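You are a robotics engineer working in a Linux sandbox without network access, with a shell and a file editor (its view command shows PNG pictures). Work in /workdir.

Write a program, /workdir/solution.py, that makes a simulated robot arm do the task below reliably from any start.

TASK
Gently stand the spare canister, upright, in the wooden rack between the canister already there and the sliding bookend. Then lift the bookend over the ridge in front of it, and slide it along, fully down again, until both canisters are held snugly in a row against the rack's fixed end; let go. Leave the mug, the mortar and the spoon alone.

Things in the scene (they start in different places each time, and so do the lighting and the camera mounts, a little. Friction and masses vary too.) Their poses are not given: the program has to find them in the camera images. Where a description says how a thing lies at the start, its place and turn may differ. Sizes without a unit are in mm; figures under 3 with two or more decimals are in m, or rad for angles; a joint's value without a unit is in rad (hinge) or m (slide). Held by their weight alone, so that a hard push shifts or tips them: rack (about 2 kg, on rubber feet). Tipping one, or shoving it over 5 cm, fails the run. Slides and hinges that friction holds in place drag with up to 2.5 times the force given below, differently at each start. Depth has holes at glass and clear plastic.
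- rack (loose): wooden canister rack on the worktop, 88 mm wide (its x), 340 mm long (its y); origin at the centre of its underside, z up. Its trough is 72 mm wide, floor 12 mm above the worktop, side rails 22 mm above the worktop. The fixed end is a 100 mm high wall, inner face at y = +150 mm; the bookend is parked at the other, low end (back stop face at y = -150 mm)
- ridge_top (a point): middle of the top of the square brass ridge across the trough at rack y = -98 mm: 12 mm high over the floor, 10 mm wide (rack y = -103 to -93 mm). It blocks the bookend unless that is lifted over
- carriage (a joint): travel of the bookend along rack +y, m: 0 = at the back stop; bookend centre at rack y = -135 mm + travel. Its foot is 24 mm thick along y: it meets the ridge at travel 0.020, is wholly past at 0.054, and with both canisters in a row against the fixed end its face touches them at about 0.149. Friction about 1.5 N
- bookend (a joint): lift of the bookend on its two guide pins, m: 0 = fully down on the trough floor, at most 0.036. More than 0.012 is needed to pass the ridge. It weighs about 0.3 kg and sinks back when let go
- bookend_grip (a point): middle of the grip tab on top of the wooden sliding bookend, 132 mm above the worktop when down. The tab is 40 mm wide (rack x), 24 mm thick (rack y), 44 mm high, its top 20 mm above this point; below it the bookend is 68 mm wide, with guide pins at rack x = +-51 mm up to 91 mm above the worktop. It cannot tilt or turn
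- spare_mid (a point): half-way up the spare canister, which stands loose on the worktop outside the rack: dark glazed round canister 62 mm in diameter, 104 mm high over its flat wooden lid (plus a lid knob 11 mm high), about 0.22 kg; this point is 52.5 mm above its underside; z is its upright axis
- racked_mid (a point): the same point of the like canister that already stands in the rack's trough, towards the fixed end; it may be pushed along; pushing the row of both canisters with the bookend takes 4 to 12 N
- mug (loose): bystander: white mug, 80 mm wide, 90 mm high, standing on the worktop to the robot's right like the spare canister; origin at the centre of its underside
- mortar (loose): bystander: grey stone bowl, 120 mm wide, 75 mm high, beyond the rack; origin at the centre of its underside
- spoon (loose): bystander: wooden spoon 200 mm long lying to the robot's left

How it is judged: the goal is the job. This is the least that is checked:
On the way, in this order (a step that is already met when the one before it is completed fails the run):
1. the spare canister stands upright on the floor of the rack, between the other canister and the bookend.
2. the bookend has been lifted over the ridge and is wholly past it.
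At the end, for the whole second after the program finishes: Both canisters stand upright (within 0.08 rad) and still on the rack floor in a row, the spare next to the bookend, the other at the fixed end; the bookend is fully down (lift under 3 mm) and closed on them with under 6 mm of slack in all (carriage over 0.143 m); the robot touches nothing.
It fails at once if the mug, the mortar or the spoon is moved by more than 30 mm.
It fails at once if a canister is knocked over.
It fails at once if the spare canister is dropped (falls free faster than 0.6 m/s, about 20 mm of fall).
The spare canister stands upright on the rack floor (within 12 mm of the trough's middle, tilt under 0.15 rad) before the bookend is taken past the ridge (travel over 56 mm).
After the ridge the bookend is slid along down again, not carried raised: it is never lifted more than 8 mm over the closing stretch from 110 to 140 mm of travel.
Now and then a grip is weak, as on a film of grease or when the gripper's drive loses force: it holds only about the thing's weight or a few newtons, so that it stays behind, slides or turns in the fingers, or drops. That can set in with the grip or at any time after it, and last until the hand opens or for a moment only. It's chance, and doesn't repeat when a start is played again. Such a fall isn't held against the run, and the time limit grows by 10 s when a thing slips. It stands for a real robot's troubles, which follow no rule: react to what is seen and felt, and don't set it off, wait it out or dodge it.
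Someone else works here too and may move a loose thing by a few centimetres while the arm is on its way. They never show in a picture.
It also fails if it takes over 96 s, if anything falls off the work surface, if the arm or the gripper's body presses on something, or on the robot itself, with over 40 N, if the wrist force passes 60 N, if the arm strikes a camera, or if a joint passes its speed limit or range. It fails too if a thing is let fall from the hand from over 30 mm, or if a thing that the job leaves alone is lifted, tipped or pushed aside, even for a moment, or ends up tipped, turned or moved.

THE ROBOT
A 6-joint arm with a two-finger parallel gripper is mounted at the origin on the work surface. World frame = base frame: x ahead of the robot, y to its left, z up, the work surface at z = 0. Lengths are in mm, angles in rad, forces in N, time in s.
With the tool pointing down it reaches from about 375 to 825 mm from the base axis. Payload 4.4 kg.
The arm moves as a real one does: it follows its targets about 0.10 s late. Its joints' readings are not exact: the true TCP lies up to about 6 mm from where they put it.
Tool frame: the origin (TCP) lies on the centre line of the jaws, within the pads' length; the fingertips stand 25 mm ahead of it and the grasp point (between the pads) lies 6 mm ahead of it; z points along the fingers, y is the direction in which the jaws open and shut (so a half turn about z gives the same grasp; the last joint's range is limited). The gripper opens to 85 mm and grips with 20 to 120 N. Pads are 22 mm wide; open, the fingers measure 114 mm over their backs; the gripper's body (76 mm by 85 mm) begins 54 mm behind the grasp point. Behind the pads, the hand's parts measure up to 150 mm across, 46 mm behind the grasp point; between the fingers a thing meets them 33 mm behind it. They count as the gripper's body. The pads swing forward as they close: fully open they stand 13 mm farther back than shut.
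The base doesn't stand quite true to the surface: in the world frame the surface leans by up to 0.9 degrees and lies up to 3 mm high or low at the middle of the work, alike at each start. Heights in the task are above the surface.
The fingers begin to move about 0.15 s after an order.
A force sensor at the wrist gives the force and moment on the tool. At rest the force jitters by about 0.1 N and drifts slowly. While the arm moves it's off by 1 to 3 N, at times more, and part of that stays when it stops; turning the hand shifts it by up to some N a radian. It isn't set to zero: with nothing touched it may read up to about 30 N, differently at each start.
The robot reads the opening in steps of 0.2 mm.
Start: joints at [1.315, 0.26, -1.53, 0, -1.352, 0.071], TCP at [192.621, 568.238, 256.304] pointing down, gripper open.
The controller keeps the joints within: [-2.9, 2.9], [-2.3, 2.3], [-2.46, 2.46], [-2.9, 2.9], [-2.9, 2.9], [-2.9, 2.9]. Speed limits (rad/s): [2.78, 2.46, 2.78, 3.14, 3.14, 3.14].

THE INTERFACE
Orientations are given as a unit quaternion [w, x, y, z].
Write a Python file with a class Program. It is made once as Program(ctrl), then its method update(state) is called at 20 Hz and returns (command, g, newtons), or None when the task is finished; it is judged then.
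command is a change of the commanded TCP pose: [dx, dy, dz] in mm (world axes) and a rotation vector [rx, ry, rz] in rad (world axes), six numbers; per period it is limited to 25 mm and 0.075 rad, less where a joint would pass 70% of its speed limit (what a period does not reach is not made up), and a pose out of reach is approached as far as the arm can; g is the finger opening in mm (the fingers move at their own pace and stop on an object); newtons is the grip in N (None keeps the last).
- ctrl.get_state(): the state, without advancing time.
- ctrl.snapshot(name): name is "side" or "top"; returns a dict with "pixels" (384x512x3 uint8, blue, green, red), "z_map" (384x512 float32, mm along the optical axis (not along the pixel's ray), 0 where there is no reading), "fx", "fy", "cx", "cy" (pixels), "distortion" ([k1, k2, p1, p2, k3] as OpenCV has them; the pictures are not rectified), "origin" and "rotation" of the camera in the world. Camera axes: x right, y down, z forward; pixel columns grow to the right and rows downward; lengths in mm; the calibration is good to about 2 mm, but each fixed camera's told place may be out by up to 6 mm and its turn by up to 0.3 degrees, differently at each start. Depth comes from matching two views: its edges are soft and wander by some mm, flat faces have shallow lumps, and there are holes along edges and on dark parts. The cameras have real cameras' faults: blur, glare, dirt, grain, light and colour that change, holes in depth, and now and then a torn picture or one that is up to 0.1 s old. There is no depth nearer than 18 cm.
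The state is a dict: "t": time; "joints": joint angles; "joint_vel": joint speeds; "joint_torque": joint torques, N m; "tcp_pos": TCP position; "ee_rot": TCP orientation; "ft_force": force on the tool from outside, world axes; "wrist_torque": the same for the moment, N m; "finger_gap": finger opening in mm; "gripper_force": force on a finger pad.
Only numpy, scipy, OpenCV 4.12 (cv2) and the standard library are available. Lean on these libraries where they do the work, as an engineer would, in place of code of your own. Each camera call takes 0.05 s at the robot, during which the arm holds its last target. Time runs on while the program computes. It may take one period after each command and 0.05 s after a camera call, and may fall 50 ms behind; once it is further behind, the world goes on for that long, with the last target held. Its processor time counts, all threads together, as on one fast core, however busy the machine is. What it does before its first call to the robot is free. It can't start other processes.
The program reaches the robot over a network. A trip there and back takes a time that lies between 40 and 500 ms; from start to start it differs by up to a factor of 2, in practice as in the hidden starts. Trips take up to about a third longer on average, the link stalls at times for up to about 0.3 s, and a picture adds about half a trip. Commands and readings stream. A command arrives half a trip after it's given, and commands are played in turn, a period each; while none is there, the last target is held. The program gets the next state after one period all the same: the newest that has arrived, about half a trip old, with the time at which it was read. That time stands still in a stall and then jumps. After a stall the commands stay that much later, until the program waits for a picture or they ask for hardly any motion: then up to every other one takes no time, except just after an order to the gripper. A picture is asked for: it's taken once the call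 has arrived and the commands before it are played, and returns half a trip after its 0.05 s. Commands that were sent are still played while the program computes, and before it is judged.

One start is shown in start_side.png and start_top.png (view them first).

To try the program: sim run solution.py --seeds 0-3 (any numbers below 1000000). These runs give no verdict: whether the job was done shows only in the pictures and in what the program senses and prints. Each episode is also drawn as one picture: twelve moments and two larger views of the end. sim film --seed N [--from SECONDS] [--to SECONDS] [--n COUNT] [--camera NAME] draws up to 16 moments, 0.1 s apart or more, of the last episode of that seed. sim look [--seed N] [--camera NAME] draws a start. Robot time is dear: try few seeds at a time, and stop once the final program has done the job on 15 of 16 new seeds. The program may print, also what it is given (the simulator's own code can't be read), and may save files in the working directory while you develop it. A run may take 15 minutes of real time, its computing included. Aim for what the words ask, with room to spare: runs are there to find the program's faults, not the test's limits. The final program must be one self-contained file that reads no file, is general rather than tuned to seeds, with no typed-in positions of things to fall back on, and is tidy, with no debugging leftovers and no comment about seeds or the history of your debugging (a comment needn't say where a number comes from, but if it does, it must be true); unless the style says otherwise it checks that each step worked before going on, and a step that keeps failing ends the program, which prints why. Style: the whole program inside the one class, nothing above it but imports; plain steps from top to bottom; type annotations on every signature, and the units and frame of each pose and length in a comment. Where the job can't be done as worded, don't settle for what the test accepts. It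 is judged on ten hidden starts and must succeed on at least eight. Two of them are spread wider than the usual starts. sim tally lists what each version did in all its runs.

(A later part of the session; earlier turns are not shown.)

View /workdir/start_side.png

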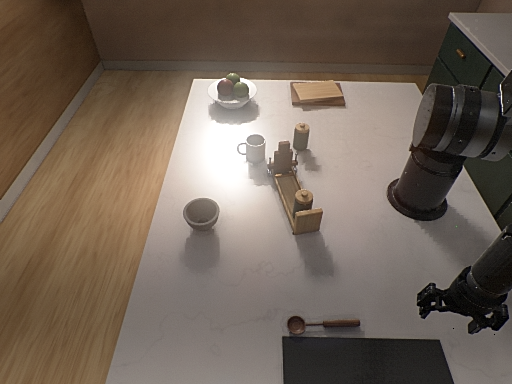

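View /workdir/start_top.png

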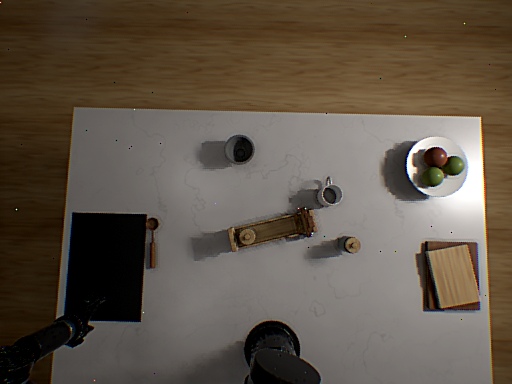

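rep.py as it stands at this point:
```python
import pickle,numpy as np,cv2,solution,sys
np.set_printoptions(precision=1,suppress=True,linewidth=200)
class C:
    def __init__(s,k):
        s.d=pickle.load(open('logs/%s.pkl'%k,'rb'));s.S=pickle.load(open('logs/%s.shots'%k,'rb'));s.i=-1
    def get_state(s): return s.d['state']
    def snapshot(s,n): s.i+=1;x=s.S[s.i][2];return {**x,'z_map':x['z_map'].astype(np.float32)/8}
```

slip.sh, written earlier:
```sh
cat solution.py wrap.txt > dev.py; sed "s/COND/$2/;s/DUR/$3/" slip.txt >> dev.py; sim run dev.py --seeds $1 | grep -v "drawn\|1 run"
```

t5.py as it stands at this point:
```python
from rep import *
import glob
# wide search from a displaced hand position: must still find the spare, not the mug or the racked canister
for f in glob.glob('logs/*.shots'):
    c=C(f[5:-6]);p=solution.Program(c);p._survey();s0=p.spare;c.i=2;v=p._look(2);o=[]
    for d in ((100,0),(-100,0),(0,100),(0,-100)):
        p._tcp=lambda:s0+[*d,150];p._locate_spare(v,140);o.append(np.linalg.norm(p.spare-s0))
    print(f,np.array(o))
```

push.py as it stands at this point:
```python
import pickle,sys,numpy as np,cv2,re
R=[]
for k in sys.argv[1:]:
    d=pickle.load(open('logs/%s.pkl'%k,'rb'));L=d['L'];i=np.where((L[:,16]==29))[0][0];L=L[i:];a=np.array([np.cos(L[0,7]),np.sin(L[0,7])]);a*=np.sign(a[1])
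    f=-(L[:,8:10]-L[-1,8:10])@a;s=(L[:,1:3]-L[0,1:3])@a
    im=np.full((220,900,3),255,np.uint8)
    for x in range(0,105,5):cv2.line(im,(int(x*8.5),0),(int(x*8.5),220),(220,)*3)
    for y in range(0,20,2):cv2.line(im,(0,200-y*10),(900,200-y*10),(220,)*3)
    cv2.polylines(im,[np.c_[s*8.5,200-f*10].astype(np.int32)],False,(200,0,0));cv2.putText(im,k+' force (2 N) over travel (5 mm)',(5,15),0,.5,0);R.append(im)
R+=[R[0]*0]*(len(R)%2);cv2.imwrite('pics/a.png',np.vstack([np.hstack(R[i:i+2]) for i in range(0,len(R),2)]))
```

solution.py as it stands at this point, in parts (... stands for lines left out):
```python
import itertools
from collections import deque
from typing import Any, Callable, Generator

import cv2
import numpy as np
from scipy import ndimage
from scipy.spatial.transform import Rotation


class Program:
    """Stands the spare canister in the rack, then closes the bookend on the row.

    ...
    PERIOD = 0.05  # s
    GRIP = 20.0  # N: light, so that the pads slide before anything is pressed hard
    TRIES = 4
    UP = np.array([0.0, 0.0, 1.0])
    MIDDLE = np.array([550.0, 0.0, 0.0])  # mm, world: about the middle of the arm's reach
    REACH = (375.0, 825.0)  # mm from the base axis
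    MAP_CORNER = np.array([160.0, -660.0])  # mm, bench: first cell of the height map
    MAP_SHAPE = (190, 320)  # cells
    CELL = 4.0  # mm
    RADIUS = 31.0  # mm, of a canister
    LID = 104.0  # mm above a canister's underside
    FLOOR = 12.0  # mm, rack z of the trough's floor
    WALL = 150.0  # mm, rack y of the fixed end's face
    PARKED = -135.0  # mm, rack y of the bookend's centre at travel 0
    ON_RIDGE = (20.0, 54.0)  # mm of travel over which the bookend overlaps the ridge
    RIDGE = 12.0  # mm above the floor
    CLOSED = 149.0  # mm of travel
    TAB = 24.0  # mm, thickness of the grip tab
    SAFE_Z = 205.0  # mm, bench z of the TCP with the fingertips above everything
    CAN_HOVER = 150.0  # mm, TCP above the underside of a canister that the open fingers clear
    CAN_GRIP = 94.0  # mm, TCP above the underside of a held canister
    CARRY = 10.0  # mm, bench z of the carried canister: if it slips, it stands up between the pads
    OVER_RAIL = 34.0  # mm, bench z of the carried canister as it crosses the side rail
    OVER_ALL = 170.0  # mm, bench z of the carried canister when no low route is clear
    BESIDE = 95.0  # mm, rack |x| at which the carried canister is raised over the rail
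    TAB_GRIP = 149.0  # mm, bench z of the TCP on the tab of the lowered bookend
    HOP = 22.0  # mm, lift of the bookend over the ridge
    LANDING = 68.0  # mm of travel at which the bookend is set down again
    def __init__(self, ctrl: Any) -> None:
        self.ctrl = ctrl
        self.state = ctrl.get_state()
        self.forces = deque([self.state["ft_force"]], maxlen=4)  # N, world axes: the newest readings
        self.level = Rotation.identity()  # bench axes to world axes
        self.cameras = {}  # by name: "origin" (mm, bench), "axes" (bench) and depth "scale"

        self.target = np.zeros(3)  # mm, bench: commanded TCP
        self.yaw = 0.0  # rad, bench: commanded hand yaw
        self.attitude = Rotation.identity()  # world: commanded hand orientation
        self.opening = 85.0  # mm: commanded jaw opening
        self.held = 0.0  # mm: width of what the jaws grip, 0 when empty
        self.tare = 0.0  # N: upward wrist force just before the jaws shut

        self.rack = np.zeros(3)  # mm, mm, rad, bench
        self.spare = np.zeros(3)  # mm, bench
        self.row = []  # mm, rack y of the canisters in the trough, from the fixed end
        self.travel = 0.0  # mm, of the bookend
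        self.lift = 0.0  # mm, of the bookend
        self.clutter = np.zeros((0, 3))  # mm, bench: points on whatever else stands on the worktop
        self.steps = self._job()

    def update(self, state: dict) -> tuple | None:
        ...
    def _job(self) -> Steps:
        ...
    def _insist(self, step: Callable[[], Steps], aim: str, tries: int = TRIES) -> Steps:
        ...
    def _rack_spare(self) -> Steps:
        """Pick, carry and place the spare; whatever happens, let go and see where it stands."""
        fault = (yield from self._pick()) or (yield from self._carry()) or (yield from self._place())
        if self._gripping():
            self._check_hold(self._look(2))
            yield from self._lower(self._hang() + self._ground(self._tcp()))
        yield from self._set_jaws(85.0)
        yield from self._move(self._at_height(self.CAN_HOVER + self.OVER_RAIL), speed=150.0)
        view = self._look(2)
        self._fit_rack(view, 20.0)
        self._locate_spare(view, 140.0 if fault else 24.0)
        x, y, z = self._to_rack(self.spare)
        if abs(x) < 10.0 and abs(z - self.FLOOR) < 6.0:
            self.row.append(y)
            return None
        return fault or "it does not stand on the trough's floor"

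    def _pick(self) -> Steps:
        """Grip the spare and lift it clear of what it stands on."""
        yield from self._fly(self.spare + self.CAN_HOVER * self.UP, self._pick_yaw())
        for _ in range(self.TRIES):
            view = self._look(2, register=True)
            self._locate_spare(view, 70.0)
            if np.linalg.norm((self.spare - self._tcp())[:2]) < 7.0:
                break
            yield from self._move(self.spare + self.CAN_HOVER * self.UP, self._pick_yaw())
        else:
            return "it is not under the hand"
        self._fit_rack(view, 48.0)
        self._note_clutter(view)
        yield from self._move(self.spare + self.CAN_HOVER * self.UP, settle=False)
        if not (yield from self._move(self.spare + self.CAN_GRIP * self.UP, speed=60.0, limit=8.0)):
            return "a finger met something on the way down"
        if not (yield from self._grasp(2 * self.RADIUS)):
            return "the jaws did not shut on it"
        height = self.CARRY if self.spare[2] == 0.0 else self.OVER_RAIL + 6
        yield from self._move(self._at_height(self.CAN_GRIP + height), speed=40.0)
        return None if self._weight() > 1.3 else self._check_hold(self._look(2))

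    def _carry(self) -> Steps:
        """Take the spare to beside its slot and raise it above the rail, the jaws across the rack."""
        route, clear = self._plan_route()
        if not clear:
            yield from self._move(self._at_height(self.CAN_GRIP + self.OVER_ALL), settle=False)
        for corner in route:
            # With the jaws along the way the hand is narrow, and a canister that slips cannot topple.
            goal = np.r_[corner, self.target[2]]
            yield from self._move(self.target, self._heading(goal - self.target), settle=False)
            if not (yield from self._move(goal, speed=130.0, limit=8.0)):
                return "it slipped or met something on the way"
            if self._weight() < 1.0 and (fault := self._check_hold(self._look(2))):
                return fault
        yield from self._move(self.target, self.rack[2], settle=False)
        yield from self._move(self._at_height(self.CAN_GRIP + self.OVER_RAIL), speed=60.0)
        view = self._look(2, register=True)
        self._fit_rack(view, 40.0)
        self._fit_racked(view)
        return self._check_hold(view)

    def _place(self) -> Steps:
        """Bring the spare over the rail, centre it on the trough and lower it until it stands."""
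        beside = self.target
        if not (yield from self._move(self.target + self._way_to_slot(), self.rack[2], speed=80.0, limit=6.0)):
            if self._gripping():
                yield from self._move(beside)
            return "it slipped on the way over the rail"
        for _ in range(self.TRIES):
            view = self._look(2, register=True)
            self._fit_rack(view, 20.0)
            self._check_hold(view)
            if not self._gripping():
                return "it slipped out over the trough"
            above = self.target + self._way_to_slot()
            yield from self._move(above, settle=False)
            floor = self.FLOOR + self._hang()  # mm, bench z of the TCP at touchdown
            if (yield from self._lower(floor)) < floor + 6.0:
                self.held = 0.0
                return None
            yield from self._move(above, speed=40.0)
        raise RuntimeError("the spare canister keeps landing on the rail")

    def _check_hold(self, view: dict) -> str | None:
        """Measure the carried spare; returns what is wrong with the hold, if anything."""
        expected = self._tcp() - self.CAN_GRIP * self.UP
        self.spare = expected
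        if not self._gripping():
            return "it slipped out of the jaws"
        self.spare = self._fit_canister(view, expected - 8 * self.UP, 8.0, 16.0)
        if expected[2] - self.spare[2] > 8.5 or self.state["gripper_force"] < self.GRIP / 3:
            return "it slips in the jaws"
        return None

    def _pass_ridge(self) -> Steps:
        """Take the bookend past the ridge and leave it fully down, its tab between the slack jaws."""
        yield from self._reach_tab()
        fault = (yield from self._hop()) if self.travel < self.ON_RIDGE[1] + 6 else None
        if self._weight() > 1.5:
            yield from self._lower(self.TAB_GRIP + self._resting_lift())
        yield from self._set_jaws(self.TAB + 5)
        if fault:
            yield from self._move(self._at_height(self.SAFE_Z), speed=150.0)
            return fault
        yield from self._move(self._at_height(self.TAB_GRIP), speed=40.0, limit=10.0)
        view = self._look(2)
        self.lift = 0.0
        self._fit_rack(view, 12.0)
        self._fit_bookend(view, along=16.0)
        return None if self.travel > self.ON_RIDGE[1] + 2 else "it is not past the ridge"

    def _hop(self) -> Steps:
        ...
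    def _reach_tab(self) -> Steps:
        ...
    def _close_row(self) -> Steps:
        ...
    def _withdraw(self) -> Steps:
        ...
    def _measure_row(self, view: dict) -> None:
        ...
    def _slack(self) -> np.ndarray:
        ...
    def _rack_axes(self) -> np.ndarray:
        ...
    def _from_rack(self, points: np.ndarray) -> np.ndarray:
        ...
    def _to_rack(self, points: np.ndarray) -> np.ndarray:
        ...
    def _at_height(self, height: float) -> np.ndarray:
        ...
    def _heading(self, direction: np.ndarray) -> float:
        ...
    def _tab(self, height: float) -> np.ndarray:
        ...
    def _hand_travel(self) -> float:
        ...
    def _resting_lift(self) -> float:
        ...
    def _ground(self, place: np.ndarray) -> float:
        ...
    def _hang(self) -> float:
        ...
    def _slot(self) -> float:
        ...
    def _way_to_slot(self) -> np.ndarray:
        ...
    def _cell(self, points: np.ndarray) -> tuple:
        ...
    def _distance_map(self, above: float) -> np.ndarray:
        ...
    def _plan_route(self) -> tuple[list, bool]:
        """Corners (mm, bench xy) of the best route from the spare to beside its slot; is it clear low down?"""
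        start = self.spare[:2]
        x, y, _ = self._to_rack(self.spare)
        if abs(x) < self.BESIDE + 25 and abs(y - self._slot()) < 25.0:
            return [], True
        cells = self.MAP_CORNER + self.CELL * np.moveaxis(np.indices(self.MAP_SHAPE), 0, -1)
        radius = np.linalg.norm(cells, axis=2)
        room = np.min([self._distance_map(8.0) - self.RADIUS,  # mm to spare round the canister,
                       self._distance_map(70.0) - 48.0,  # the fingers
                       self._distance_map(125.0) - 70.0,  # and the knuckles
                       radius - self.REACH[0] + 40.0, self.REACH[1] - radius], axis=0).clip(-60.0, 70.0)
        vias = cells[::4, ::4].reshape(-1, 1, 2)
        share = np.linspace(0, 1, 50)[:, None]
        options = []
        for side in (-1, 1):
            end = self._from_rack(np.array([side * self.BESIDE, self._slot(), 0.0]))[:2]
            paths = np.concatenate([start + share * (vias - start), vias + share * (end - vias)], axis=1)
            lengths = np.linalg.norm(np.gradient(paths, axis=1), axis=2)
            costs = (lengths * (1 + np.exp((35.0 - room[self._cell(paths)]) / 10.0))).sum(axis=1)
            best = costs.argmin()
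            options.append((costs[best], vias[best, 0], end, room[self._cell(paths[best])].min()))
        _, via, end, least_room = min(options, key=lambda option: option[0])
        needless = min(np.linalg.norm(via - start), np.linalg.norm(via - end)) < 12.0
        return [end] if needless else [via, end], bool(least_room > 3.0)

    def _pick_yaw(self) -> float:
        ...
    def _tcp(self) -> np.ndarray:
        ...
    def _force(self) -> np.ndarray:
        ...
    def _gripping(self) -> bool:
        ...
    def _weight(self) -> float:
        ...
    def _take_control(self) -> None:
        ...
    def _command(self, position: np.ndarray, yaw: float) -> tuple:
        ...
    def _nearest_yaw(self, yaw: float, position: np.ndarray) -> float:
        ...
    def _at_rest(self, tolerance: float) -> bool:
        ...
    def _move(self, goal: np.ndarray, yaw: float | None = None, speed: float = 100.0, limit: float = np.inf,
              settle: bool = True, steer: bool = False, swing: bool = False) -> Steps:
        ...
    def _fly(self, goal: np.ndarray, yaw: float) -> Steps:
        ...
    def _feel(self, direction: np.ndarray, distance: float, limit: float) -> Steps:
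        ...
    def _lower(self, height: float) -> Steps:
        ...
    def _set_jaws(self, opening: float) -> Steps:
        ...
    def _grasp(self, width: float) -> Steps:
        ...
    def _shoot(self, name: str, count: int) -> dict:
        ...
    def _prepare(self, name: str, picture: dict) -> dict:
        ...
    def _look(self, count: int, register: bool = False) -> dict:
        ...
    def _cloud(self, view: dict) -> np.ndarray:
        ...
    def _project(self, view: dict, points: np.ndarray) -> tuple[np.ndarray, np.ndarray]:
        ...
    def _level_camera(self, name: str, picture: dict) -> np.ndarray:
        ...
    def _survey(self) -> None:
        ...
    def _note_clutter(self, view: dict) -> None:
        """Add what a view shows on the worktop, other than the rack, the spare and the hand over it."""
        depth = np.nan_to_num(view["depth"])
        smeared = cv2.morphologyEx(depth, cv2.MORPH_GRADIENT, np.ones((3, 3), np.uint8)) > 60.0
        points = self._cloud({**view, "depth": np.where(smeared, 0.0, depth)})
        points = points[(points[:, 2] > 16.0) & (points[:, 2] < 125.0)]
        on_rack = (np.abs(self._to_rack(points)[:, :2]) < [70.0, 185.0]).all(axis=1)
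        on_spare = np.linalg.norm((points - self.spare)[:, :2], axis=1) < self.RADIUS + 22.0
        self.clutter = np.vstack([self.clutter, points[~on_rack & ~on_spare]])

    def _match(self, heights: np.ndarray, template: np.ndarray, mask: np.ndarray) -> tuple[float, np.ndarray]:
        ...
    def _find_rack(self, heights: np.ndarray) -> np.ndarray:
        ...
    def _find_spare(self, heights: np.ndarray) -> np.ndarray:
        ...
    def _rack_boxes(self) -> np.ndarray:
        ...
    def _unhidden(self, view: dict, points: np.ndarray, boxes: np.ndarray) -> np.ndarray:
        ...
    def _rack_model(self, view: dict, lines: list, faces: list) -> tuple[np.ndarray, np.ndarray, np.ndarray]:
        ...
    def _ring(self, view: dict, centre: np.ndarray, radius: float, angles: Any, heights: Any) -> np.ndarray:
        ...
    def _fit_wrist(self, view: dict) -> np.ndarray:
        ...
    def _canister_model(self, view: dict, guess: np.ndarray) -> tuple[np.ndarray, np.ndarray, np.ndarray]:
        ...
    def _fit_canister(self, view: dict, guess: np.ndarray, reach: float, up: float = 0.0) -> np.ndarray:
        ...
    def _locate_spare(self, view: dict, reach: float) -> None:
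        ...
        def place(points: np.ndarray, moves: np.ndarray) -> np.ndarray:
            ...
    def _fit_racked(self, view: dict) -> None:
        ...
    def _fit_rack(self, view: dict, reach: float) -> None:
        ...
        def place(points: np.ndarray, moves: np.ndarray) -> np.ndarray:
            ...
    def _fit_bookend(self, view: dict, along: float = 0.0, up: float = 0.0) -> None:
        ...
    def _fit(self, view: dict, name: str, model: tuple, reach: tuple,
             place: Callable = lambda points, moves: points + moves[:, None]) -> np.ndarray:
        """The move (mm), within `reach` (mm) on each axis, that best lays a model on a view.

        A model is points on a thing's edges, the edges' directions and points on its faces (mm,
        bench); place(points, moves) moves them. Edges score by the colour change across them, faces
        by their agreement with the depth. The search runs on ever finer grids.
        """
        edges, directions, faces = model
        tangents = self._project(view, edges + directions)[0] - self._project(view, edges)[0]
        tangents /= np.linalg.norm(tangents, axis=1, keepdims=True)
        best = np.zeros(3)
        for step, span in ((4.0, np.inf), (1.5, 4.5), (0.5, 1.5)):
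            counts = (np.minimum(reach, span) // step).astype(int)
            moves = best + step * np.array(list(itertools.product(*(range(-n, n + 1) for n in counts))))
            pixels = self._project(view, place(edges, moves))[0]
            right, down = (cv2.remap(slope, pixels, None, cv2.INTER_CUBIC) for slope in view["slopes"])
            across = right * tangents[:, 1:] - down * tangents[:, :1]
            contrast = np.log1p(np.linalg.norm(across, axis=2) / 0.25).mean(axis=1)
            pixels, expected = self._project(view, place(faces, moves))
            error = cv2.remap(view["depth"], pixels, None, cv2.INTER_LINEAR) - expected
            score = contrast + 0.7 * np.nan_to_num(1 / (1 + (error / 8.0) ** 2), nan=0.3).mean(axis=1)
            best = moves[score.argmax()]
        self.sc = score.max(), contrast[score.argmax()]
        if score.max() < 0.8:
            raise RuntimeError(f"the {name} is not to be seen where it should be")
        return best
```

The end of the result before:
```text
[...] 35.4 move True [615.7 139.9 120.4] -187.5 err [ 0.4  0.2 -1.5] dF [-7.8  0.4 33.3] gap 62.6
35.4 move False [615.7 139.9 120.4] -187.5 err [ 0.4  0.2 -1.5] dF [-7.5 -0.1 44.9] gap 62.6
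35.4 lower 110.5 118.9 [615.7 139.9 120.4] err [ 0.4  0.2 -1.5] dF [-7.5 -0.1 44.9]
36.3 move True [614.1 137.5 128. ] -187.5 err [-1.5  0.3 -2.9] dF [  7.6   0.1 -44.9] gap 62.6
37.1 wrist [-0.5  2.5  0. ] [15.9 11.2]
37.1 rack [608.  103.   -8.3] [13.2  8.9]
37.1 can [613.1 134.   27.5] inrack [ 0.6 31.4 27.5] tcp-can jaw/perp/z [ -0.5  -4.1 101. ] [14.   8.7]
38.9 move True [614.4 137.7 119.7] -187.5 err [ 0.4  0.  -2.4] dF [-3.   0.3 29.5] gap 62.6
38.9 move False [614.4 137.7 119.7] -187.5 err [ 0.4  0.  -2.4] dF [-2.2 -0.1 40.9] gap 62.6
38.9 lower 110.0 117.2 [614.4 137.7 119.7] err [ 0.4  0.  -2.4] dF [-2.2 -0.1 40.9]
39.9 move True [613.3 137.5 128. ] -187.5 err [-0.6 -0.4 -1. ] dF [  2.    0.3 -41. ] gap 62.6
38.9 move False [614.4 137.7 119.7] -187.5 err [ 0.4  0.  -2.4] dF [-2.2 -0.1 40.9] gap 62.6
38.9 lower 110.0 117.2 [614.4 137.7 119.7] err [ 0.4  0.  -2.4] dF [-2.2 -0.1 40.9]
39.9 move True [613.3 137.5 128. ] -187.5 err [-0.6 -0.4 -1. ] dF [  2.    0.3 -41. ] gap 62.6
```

```bash
cd /workdir; python3 - <<'E'
exec(open('ed.py').read())
rep('''        if self._gripping():
            self._check_hold(self._look(2))
            yield from self._lower(self._hang() + self._ground(self._tcp()))
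''','''        if self._gripping():
            slipped = self._check_hold(self._look(2))
            if not slipped or self._weight() > 1.0:
                yield from self._lower(self._hang() + self._ground(self._tcp()))
''')
rep('''        if abs(x) < 10.0 and abs(z - self.FLOOR) < 6.0:
            self.row.append(y)
            return None
        return fault or "it does not stand on the trough's floor"
''','''        if fault or abs(x) > 10.0 or abs(z - self.FLOOR) > 7.0:
            return fault or "it does not stand on the trough's floor"
        self.row.append(y)
        return None
''')
rep('''            self._check_hold(view)
            if not self._gripping():
                return "it slipped out over the trough"
''','''            if fault := self._check_hold(view):
                return fault
''')
rep("height = self.CARRY if self.spare[2] == 0.0 else self.OVER_RAIL + 6","height = self.OVER_RAIL if self._ground(self.spare) else self.CARRY")
rep('''        if expected[2] - self.spare[2] > 8.5 or self''','''        allowed = 8.5 if self._weight() > 1.0 else 5.5  # mm that it may seem to hang too low
        if expected[2] - self.spare[2] > allowed or self''')
rep('''            yield from self._move(self._at_height(self.CAN_GRIP + self.OVER_ALL), settle=False)
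''','''            route = [self._from_rack(np.array([0.0, self._slot(), 0.0]))[:2]]
            yield from self._move(self._at_height(self.CAN_GRIP + self.OVER_ALL))
''')
rep('''        self.lift = 0.0
        self._fit_rack(view, 12.0)''','''        self.lift = 0.0
        self._fit_rack(view, 24.0)''')
rep("points[:, 2] > 16.0","points[:, 2] > 11.0")
rep("score.max() < 0.8","score.max() < 0.75")
save()
E
cat > t6.py <<'E'
from rep import *
import glob
T=[]
for f in glob.glob('logs/*.shots'):
    c=C(f[5:-6]);p=solution.Program(c);p._survey();n=len(p.clutter);L=c.d['L'];r=L[np.searchsorted(L[:,0],c.S[7][1]-.05)];p._tcp=lambda:r[1:4]
    v=p._look(2,True);p._locate_spare(v,70);p._fit_rack(v,48);p._note_clutter(v);route,clear=p._plan_route();y=p._pick_yaw()
    im=np.full((300,480,3),255,np.uint8);q=lambda a:np.stack([240-a[...,1]*.36,330-a[...,0]*.36],-1).astype(np.int32)
    for i,x in enumerate(q(p.clutter)):cv2.circle(im,x,0,(0,0,0) if i<n else (255,100,0))
    for b in p._rack_boxes():cv2.polylines(im,[q(p._from_rack(np.array([[b[0],b[2],0],[b[1],b[2],0],[b[1],b[3],0],[b[0],b[3],0]])))],True,(0,120,0))
    cv2.polylines(im,[q(np.array([p.spare[:2],*route]))],False,(0,0,255));cv2.circle(im,q(p.spare),11,(0,0,255));a=57*np.array([np.cos(y),np.sin(y),0]);cv2.line(im,q(p.spare-a),q(p.spare+a),(255,0,255),2);cv2.putText(im,f[5:10]+' '+str(clear),(5,15),0,.5,0);T.append(im)
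    for a,b in zip(c.S,c.S[1:]):
        if a[0]==b[0] and b[1]-a[1]<.6:
            A,B=[cv2.GaussianBlur(x[2]['pixels'].mean(2).astype(np.float32),(0,0),1) for x in(a,b)];d=np.abs(A/A.mean()-B/B.mean()).mean(1)
            if d.max()>.07:print(f,a[0],round(a[1],1),'%.2f'%d.max(),(d>.05).sum())
cv2.imwrite('pics/a.png',np.vstack([np.hstack(T[i:i+4]) for i in range(0,16,4)]))
E
python3 t6.py
```

View /workdir/pics/a.png

```text
logs/51518.shots top 0.6 0.24 319
logs/51518.shots side 33.4 0.10 339
logs/51840.shots side 8.4 0.11 175
logs/51840.shots side 23.7 0.09 167
logs/48514.shots top 0.3 0.09 189
logs/48514.shots top 0.7 0.09 187
logs/48514.shots side 14.6 0.09 110
logs/48514.shots side 26.8 0.09 103
logs/48514.shots side 50.0 0.08 135
logs/49391.shots side 10.1 0.10 338
logs/49391.shots side 14.8 0.10 260
logs/49391.shots side 41.0 0.10 382
logs/49391.shots side 52.8 0.11 233
logs/49553.shots side 55.2 0.09 96
logs/52110.shots top 0.2 0.11 211
logs/52110.shots top 0.5 0.09 160
logs/52110.shots side 1.1 0.16 294
logs/52110.shots side 1.4 0.15 294
logs/52110.shots side 8.0 0.15 276
logs/52110.shots side 9.4 0.17 291
logs/52110.shots side 13.7 0.15 264
logs/52110.shots side 23.4 0.16 340
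logs/52110.shots side 26.3 0.15 273
logs/52110.shots side 31.7 0.13 239
logs/52110.shots side 35.2 0.14 298
logs/52110.shots side 39.7 0.15 263
logs/52110.shots side 41.8 0.14 267
logs/52110.shots side 48.1 0.15 291
logs/52110.shots side 52.2 0.15 261
logs/52110.shots side 57.8 0.15 273
logs/52110.shots side 58.1 0.12 229
logs/48069.shots side 24.3 0.14 241
logs/48069.shots side 38.0 0.12 265
logs/50857.shots side 21.3 0.08 95
logs/50857.shots side 24.1 0.08 70
logs/50357.shots side 1.1 0.12 273
logs/50357.shots side 1.3 0.24 318
logs/50357.shots side 7.4 0.26 328
logs/50357.shots side 8.9 0.13 252
logs/50357.shots side 15.6 0.11 213
logs/50357.shots side 15.8 0.21 322
logs/50357.shots side 16.1 0.13 255
logs/50357.shots side 22.4 0.23 316
logs/50357.shots side 25.0 0.22 338
logs/50357.shots side 34.0 0.13 283
logs/50357.shots side 37.0 0.22 343
logs/50357.shots side 42.4 0.23 321
logs/50357.shots side 45.6 0.13 235
logs/50357.shots side 57.6 0.25 320
logs/50357.shots side 61.8 0.24 325
logs/50357.shots side 67.2 0.24 306
logs/50357.shots side 67.5 0.12 269
logs/51596.shots top 0.2 0.12 197
logs/51596.shots top 0.5 0.08 119
logs/51596.shots side 9.8 0.08 99
logs/51596.shots side 36.1 0.11 139
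logs/51596.shots side 58.8 0.10 101
logs/49112.shots top 0.2 0.33 375
logs/49112.shots top 0.5 0.32 375
logs/49112.shots side 1.1 0.39 352
logs/49112.shots side 1.4 0.38 349
logs/49112.shots side 8.4 0.38 354
logs/49112.shots side 9.8 0.23 368
logs/49112.shots side 14.2 0.38 351
logs/49112.shots side 23.9 0.38 349
logs/49112.shots side 26.8 0.41 364
logs/49112.shots side 32.6 0.21 318
logs/49112.shots side 36.0 0.43 342
logs/49112.shots side 40.6 0.40 340
logs/49112.shots side 42.4 0.22 321
logs/49112.shots side 54.6 0.38 338
logs/49112.shots side 58.5 0.39 340
logs/49112.shots side 63.2 0.21 305
logs/49112.shots side 63.5 0.45 366
logs/52096.shots side 1.6 0.18 268
logs/52096.shots side 8.4 0.18 306
logs/52096.shots side 14.5 0.16 272
logs/52096.shots side 23.4 0.14 281
logs/52096.shots side 26.5 0.17 298
logs/52096.shots side 36.2 0.15 272
logs/52096.shots side 41.0 0.18 277
logs/52096.shots side 43.3 0.17 278
logs/52096.shots side 50.1 0.17 280
logs/52096.shots side 54.2 0.17 279
logs/52096.shots side 59.4 0.15 273
logs/52096.shots side 59.7 0.16 286
logs/50135.shots side 57.5 0.09 122
```

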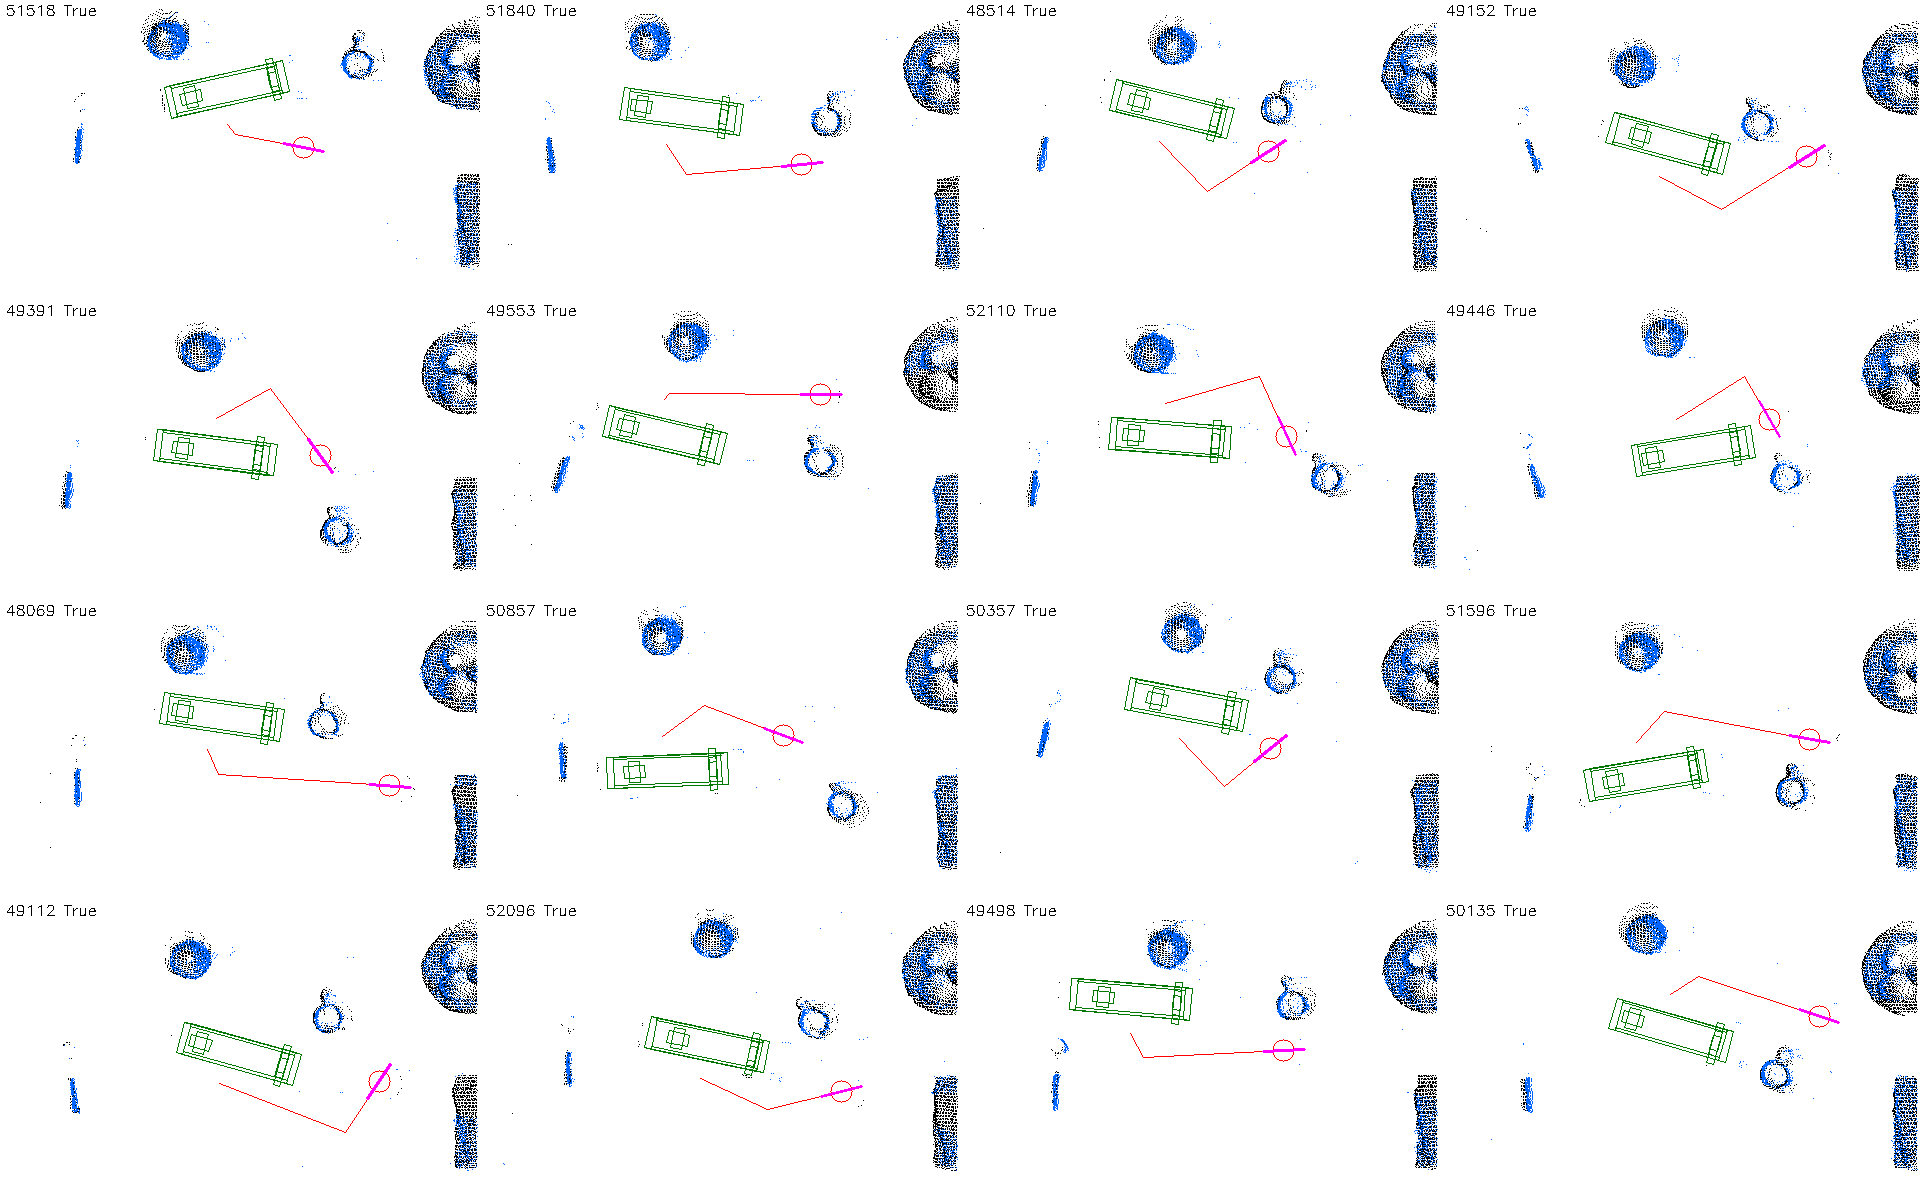

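```bash
cd /workdir; python3 - <<'E'
exec(open('ed.py').read())
rep('''        self.clutter = np.vstack([self.clutter, points[~on_rack & ~on_spare]])
''','''        points = points[~on_rack & ~on_spare]
        neighbours = spatial.KDTree(points).query_ball_point(points, 10.0, return_length=True)
        self.clutter = np.vstack([self.clutter, points[neighbours > 4]])
''')
rep("from scipy import ndimage","from scipy import ndimage, spatial")
save()
E
sh slip.sh 13 "can and s.target[2]>127 and abs(p[0])<45" 99; cp logs/51840.txt A.txt
sh slip.sh 15 "tab and p[1]>-98" 0.5; cp logs/49152.txt B.txt
cat solution.py wrap.txt | sed 's/least_room > 3.0/least_room > 300.0/' > dev.py; sed "s/COND/tab/;s/DUR/99/" slip.txt >> dev.py; sim run dev.py --seeds 8 | grep -v "drawn\|1 run"; cp logs/51596.txt C.txt
for f in A B C; do echo == $f; grep -A26 SLIP $f.txt | cut -c1-130; tail -3 $f.txt; done
```

```text
seed 13: ran (59.88 s, 3.65 s of it while the program computed)
  peaks (forces smoothed over 0.04 s; joint_speed as a share of its limit): {'wrist_N': 54.1, 'joint_speed': 0.43}; upsets: ['spare was moved 32 mm at 6.0 s']
  printed:
    Failed to stand the spare canister in the rack: it slips in the jaws.
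    Stopped: the spare canister keeps landing on the rail.
    log 51840
seed 15: ran (63.3 s, 3.32 s of it while the program computed)
  peaks (forces smoothed over 0.04 s; joint_speed as a share of its limit): {'wrist_N': 32.66, 'joint_speed': 0.48}
  printed:
    Done: the bookend is closed on both canisters.
    log 49152
seed 8: ran (69.54 s, 3.48 s of it while the program computed)
  peaks (forces smoothed over 0.04 s; joint_speed as a share of its limit): {'wrist_N': 18.04, 'joint_speed': 0.42}; upsets: ['spare was moved 16 mm at 6.7 s']
  printed:
    Failed to lift the bookend over the ridge: it slips in the jaws.
    Done: the bookend is closed on both canisters.
    log 51596
== A
25.4 SLIP
26.6 move True [610.9 137.1 128. ] -187.7 err [-0.   0.5  0.3] dF [ 0.  -0.8  1.1] gap 62.6
27.5 wrist [-1.  1.  0.] [17.  11.9]
27.5 rack [608.  103.5  -7.3] [13.3  8.9]
27.5 can [603.7 136.7  22. ] inrack [-8.5 32.4 22. ] tcp-can jaw/perp/z [ -7.4  -1.5 106.5] [13.9  8.1]
28.4 can [604.1 135.8  21.9] inrack [-7.9 31.5 21.9] tcp-can jaw/perp/z [ -6.7  -2.4 106.5] [14.2  8.2]
29.8 move True [613.1 137.8 126.1] -187.7 err [-1.1 -0.4 -2.7] dF [4.  0.4 7. ] gap 62.6
29.8 move False [613.1 137.8 126.1] -187.7 err [-1.1 -0.4 -2.7] dF [ 4.2  0.2 13.1] gap 62.6
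29.8 lower 115.5 123.5 [613.1 137.8 126.1] err [-1.1 -0.4 -2.7] dF [ 4.2  0.2 13.1]
30.4 jaws 84.8 0.0 dF [ -4.4  -0.2 -12.1]
31.7 move True [613.1 137.8 184. ] -187.7 err [1.7 0.6 3.3] dF [ 0.  -0.2  0.1] gap 85.0
32.5 rack [607.5 104.   -7.5] [13.4  9. ]
32.5 can [609.  134.9  19.5] inrack [-2.5 30.8 19.5] tcp-can jaw/perp/z [ -3.6  -3.5 164.6] [13.1  8.2]
36.5 move True [609.  134.9 169.5] -7.5 err [-1.2  0.2  0.5] dF [-0.5  0.4 -0.1] gap 85.0
37.3 wrist [ 0.5 -1.   0. ] [18.8 13. ]
37.3 can [608.5 135.6  21. ] inrack [-2.5 30.6 21. ] tcp-can jaw/perp/z [  0.6  -0.4 149. ] [13.8  8.4]
37.3 rack [607.  105.   -7.9] [13.3  9.1]
39.5 move True [608.5 135.6 115. ] -7.5 err [-0.3  0.5  1. ] dF [-0.1  0.4 -0.5] gap 85.0
40.3 jaws 63.2 19.4 dF [ 0.6 -0.5 13. ]
41.3 move True [608.5 135.6 128. ] -7.5 err [-1.   0.4 -0.7] dF [ -0.4  -0.1 -14.1] gap 63.0
42.1 can [605.4 137.8  34.4] inrack [-6.1 32.3 34.4] tcp-can jaw/perp/z [ 3.7 -1.  95. ] [13.8  8.5]
42.4 move True [608.5 135.6 128. ] -7.9 err [0.8 0.5 1.7] dF [ 0.2  0.4 -0.1] gap 63.0
43.2 wrist [-0.5  0.5  0. ] [17.1 11.8]
43.2 rack [608.  104.5  -7.5] [13.5  9.1]
43.2 can [620.4 216.9  12. ] inrack [ -2.4 113.   12. ] tcp-can jaw/perp/z [  0.1 -81.5 117.7] [14.7  9.4]
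43.2 can [607.3 136.6  35.7] inrack [-4.9 31.8 35.7] tcp-can jaw/perp/z [ 2.  -0.2 94. ] [13.7  8.1]
44.1 move True [612.2 134.4 128. ] -7.5 err [-1.8  1.9 -1.6] dF [-0.3 -0.4 -0.1] gap 63.0
57.3 move False [612.2 134.7 115.1] -7.5 err [ 0.6  0.5 -1.5] dF [-4.6 -2.9 55.6] gap 63.0
57.3 lower 106.5 113.6 [612.2 134.7 115.1] err [ 0.6  0.5 -1.5] dF [-4.6 -2.9 55.6]
58.3 move True [611.8 134.8 128. ] -7.5 err [-0.5 -0.1 -0.8] dF [  4.3   3.2 -55. ] gap 63.0
== B
45.1 SLIP
46.5 move True [500.4 -32.8 169.7] -105.6 err [ 0.3 -0.8 -0.1] dF [ 0.5  0.3 -0.1] gap 23.6
46.9 rack [521.  31. -15.] [15.5  9.2]
48.8 move True [504.5 -32.7 157.1] -105.6 err [-0.   0.  -1.1] dF [ 3.8 -0.2 28.3] gap 23.6
48.8 move False [504.5 -32.7 157.1] -105.6 err [-0.   0.  -1.1] dF [12.   1.8 35.5] gap 23.6
48.8 lower 149.0 156.0 [504.5 -32.7 157.1] err [-0.   0.  -1.1] dF [12.   1.8 35.5]
49.2 jaws 28.6 0.0 dF [ -8.5  -1.2 -15.4]
49.9 move True [504.5 -32.7 149. ] -105.6 err [1.5 0.5 2. ] dF [  1.7   0.6 -16.8] gap 29.0
50.7 rack [524.   31.5 -15. ] [15.9  9.7]
50.7 bookend 65.3 0.0 tcp [ -2.5  68.4 148.5] [14.4 10. ]
54.2 move True [523.1  39.1 148.3] -105.6 err [1.2 0.  1.1] dF [ 2.2 -4.8  1.1] gap 29.0
55.0 rack [524.5  32.  -15. ] [15.5  9.4]
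55.0 can [552.5 131.3  12. ] inrack [  1.3 103.1  12. ] tcp-can jaw/perp/z [ 95.8  -2.5 137.4] [14.8  8.6]
55.0 can [533.4  75.4  12. ] inrack [-2.6 44.2 12. ] tcp-can jaw/perp/z [ 36.8   0.9 137.4] [13.8  8.1]
56.4 move True [525.7  48.6 148.3] -105.6 err [ 0.1 -0.3  0.6] dF [0.1 0.4 1.9] gap 29.0
59.0 jaws 33.5 0.0 dF [-1.1  0.4  0.6]
60.5 move True [526.5  51.7 220. ] -105.6 err [0.6 0.6 0.7] dF [ 0.   2.7 -0.7] gap 34.0
61.7 rack [524.   32.5 -15. ] [15.7  9.5]
61.7 can [556.8 145.4  12. ] inrack [  2.4 117.6  12. ] tcp-can jaw/perp/z [ 98.1  -3.6 209.2] [15.4  9.4]
61.7 can [537.3  90.1  12. ] inrack [-2.1 59.  12. ] tcp-can jaw/perp/z [ 39.5   0.4 209.2] [14.6  8.2]
61.7 bookend 151.5 0.0 tcp [ -2.1 154.5 221.2] [13.5  7.6]
61.7 can [556.8 145.4  12. ] inrack [  2.4 117.6  12. ] tcp-can jaw/perp/z [ 98.1  -3.6 209.2] [15.4  9.4]
61.7 can [537.3  90.1  12. ] inrack [-2.1 59.  12. ] tcp-can jaw/perp/z [ 39.5   0.4 209.2] [14.6  8.2]
61.7 bookend 151.5 0.0 tcp [ -2.1 154.5 221.2] [13.5  7.6]
== C
41.3 SLIP
42.6 move True [450.9 -37.6 171. ] -80.4 err [ 0.4 -0.2  0.5] dF [ 0.7 -0.4 -7.9] gap 24.5
43.2 bookend 2.0 1.0 tcp [ -0.    2.2 171.9] [14.5  9.7]
43.5 jaws 28.8 0.0 dF [-0.1 -0.4  0.5]
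44.6 move True [450.9 -37.6 205. ] -80.4 err [2.4 0.1 3.3] dF [-0.   0.2 -0.4] gap 29.0
44.8 move True [451.2 -37.6 205. ] -80.4 err [0.4 0.  1.1] dF [0.1 0.2 0.7] gap 29.0
45.3 wrist [ 0.  -0.5  0. ] [21.  14.3]
45.3 rack [429.5  94.    9.6] [15.4  9.1]
45.3 bookend -0.5 0.0 tcp [ -0.4   1.6 205.9] [16.3 10.4]
45.3 bookend -0.5 0.0 tcp [ -0.4   1.6 205.9] [16.3 10.4]
47.2 move True [452.1 -39.6 149. ] -80.4 err [-0.2  0.4  0.4] dF [ 0.3 -0.3  0.1] gap 54.0
47.9 jaws 23.6 24.5 dF [-2.6  9.5 15. ]
49.3 move True [453.1 -39.4 171. ] -80.4 err [-0.8  0.1 -0.5] dF [ -3.5  -8.9 -18.5] gap 23.6
51.3 move True [445.   -6.9 168.7] -80.4 err [ 1.6 -0.8  3.2] dF [11.9 -3.1  0.4] gap 23.6
51.6 rack [429.5  99.    8.5] [15.1  8.6]
53.4 move True [441.8  28.2 169.5] -80.4 err [-0.6 -0.4  0.2] dF [-8.7 -1.6 -0.2] gap 23.6
53.7 rack [429.   99.5   8.7] [14.3  8.4]
55.2 move True [441.8  28.2 152.5] -80.4 err [1.8 0.7 1.7] dF [7.1 5.5 0.5] gap 23.6
57.0 lower 149.0 149.5 [441.8  28.2 149.5] err [ 1.1  0.6 -0. ] dF [7.8 4.8 5.5]
57.4 jaws 28.4 0.0 dF [-2.8 -0.4  6.9]
57.6 move True [441.8  28.2 149. ] -80.4 err [1.1 0.6 0.3] dF [-2.3 -0.4 -9.3] gap 29.0
58.1 rack [431.   98.5   9.2] [14.8  8.5]
58.1 bookend 62.9 0.0 tcp [ -0.4  64.3 149.3] [12.8  7.7]
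61.8 move True [430.2 103.9 148.2] -80.4 err [-1.8 -0.4  1.2] dF [ 4.  -4.2 -2.8] gap 29.0
62.3 rack [431.5  99.5   9.2] [14.6  8.5]
62.3 can [417.2 202.4  12. ] inrack [  2.4 103.9  12. ] tcp-can jaw/perp/z [ 99.4  -5.5 137.4] [16.6 10.8]
62.3 can [427.1 141.7  12. ] inrack [ 2.5 42.4 12. ] tcp-can jaw/perp/z [ 37.9  -5.2 137.4] [15.3 10.4]
68.0 can [414.4 215.5  12. ] inrack [  2.2 117.1  12. ] tcp-can jaw/perp/z [100.8  -2.5 209. ] [15.9 10.4]
68.0 can [424.9 156.3  12. ] inrack [ 3. 57. 12.] tcp-can jaw/perp/z [ 40.6  -3.  209. ] [15.   9.8]
68.0 bookend 149.0 0.0 tcp [  0.4 151.3 221. ] [14.5  8.3]
```

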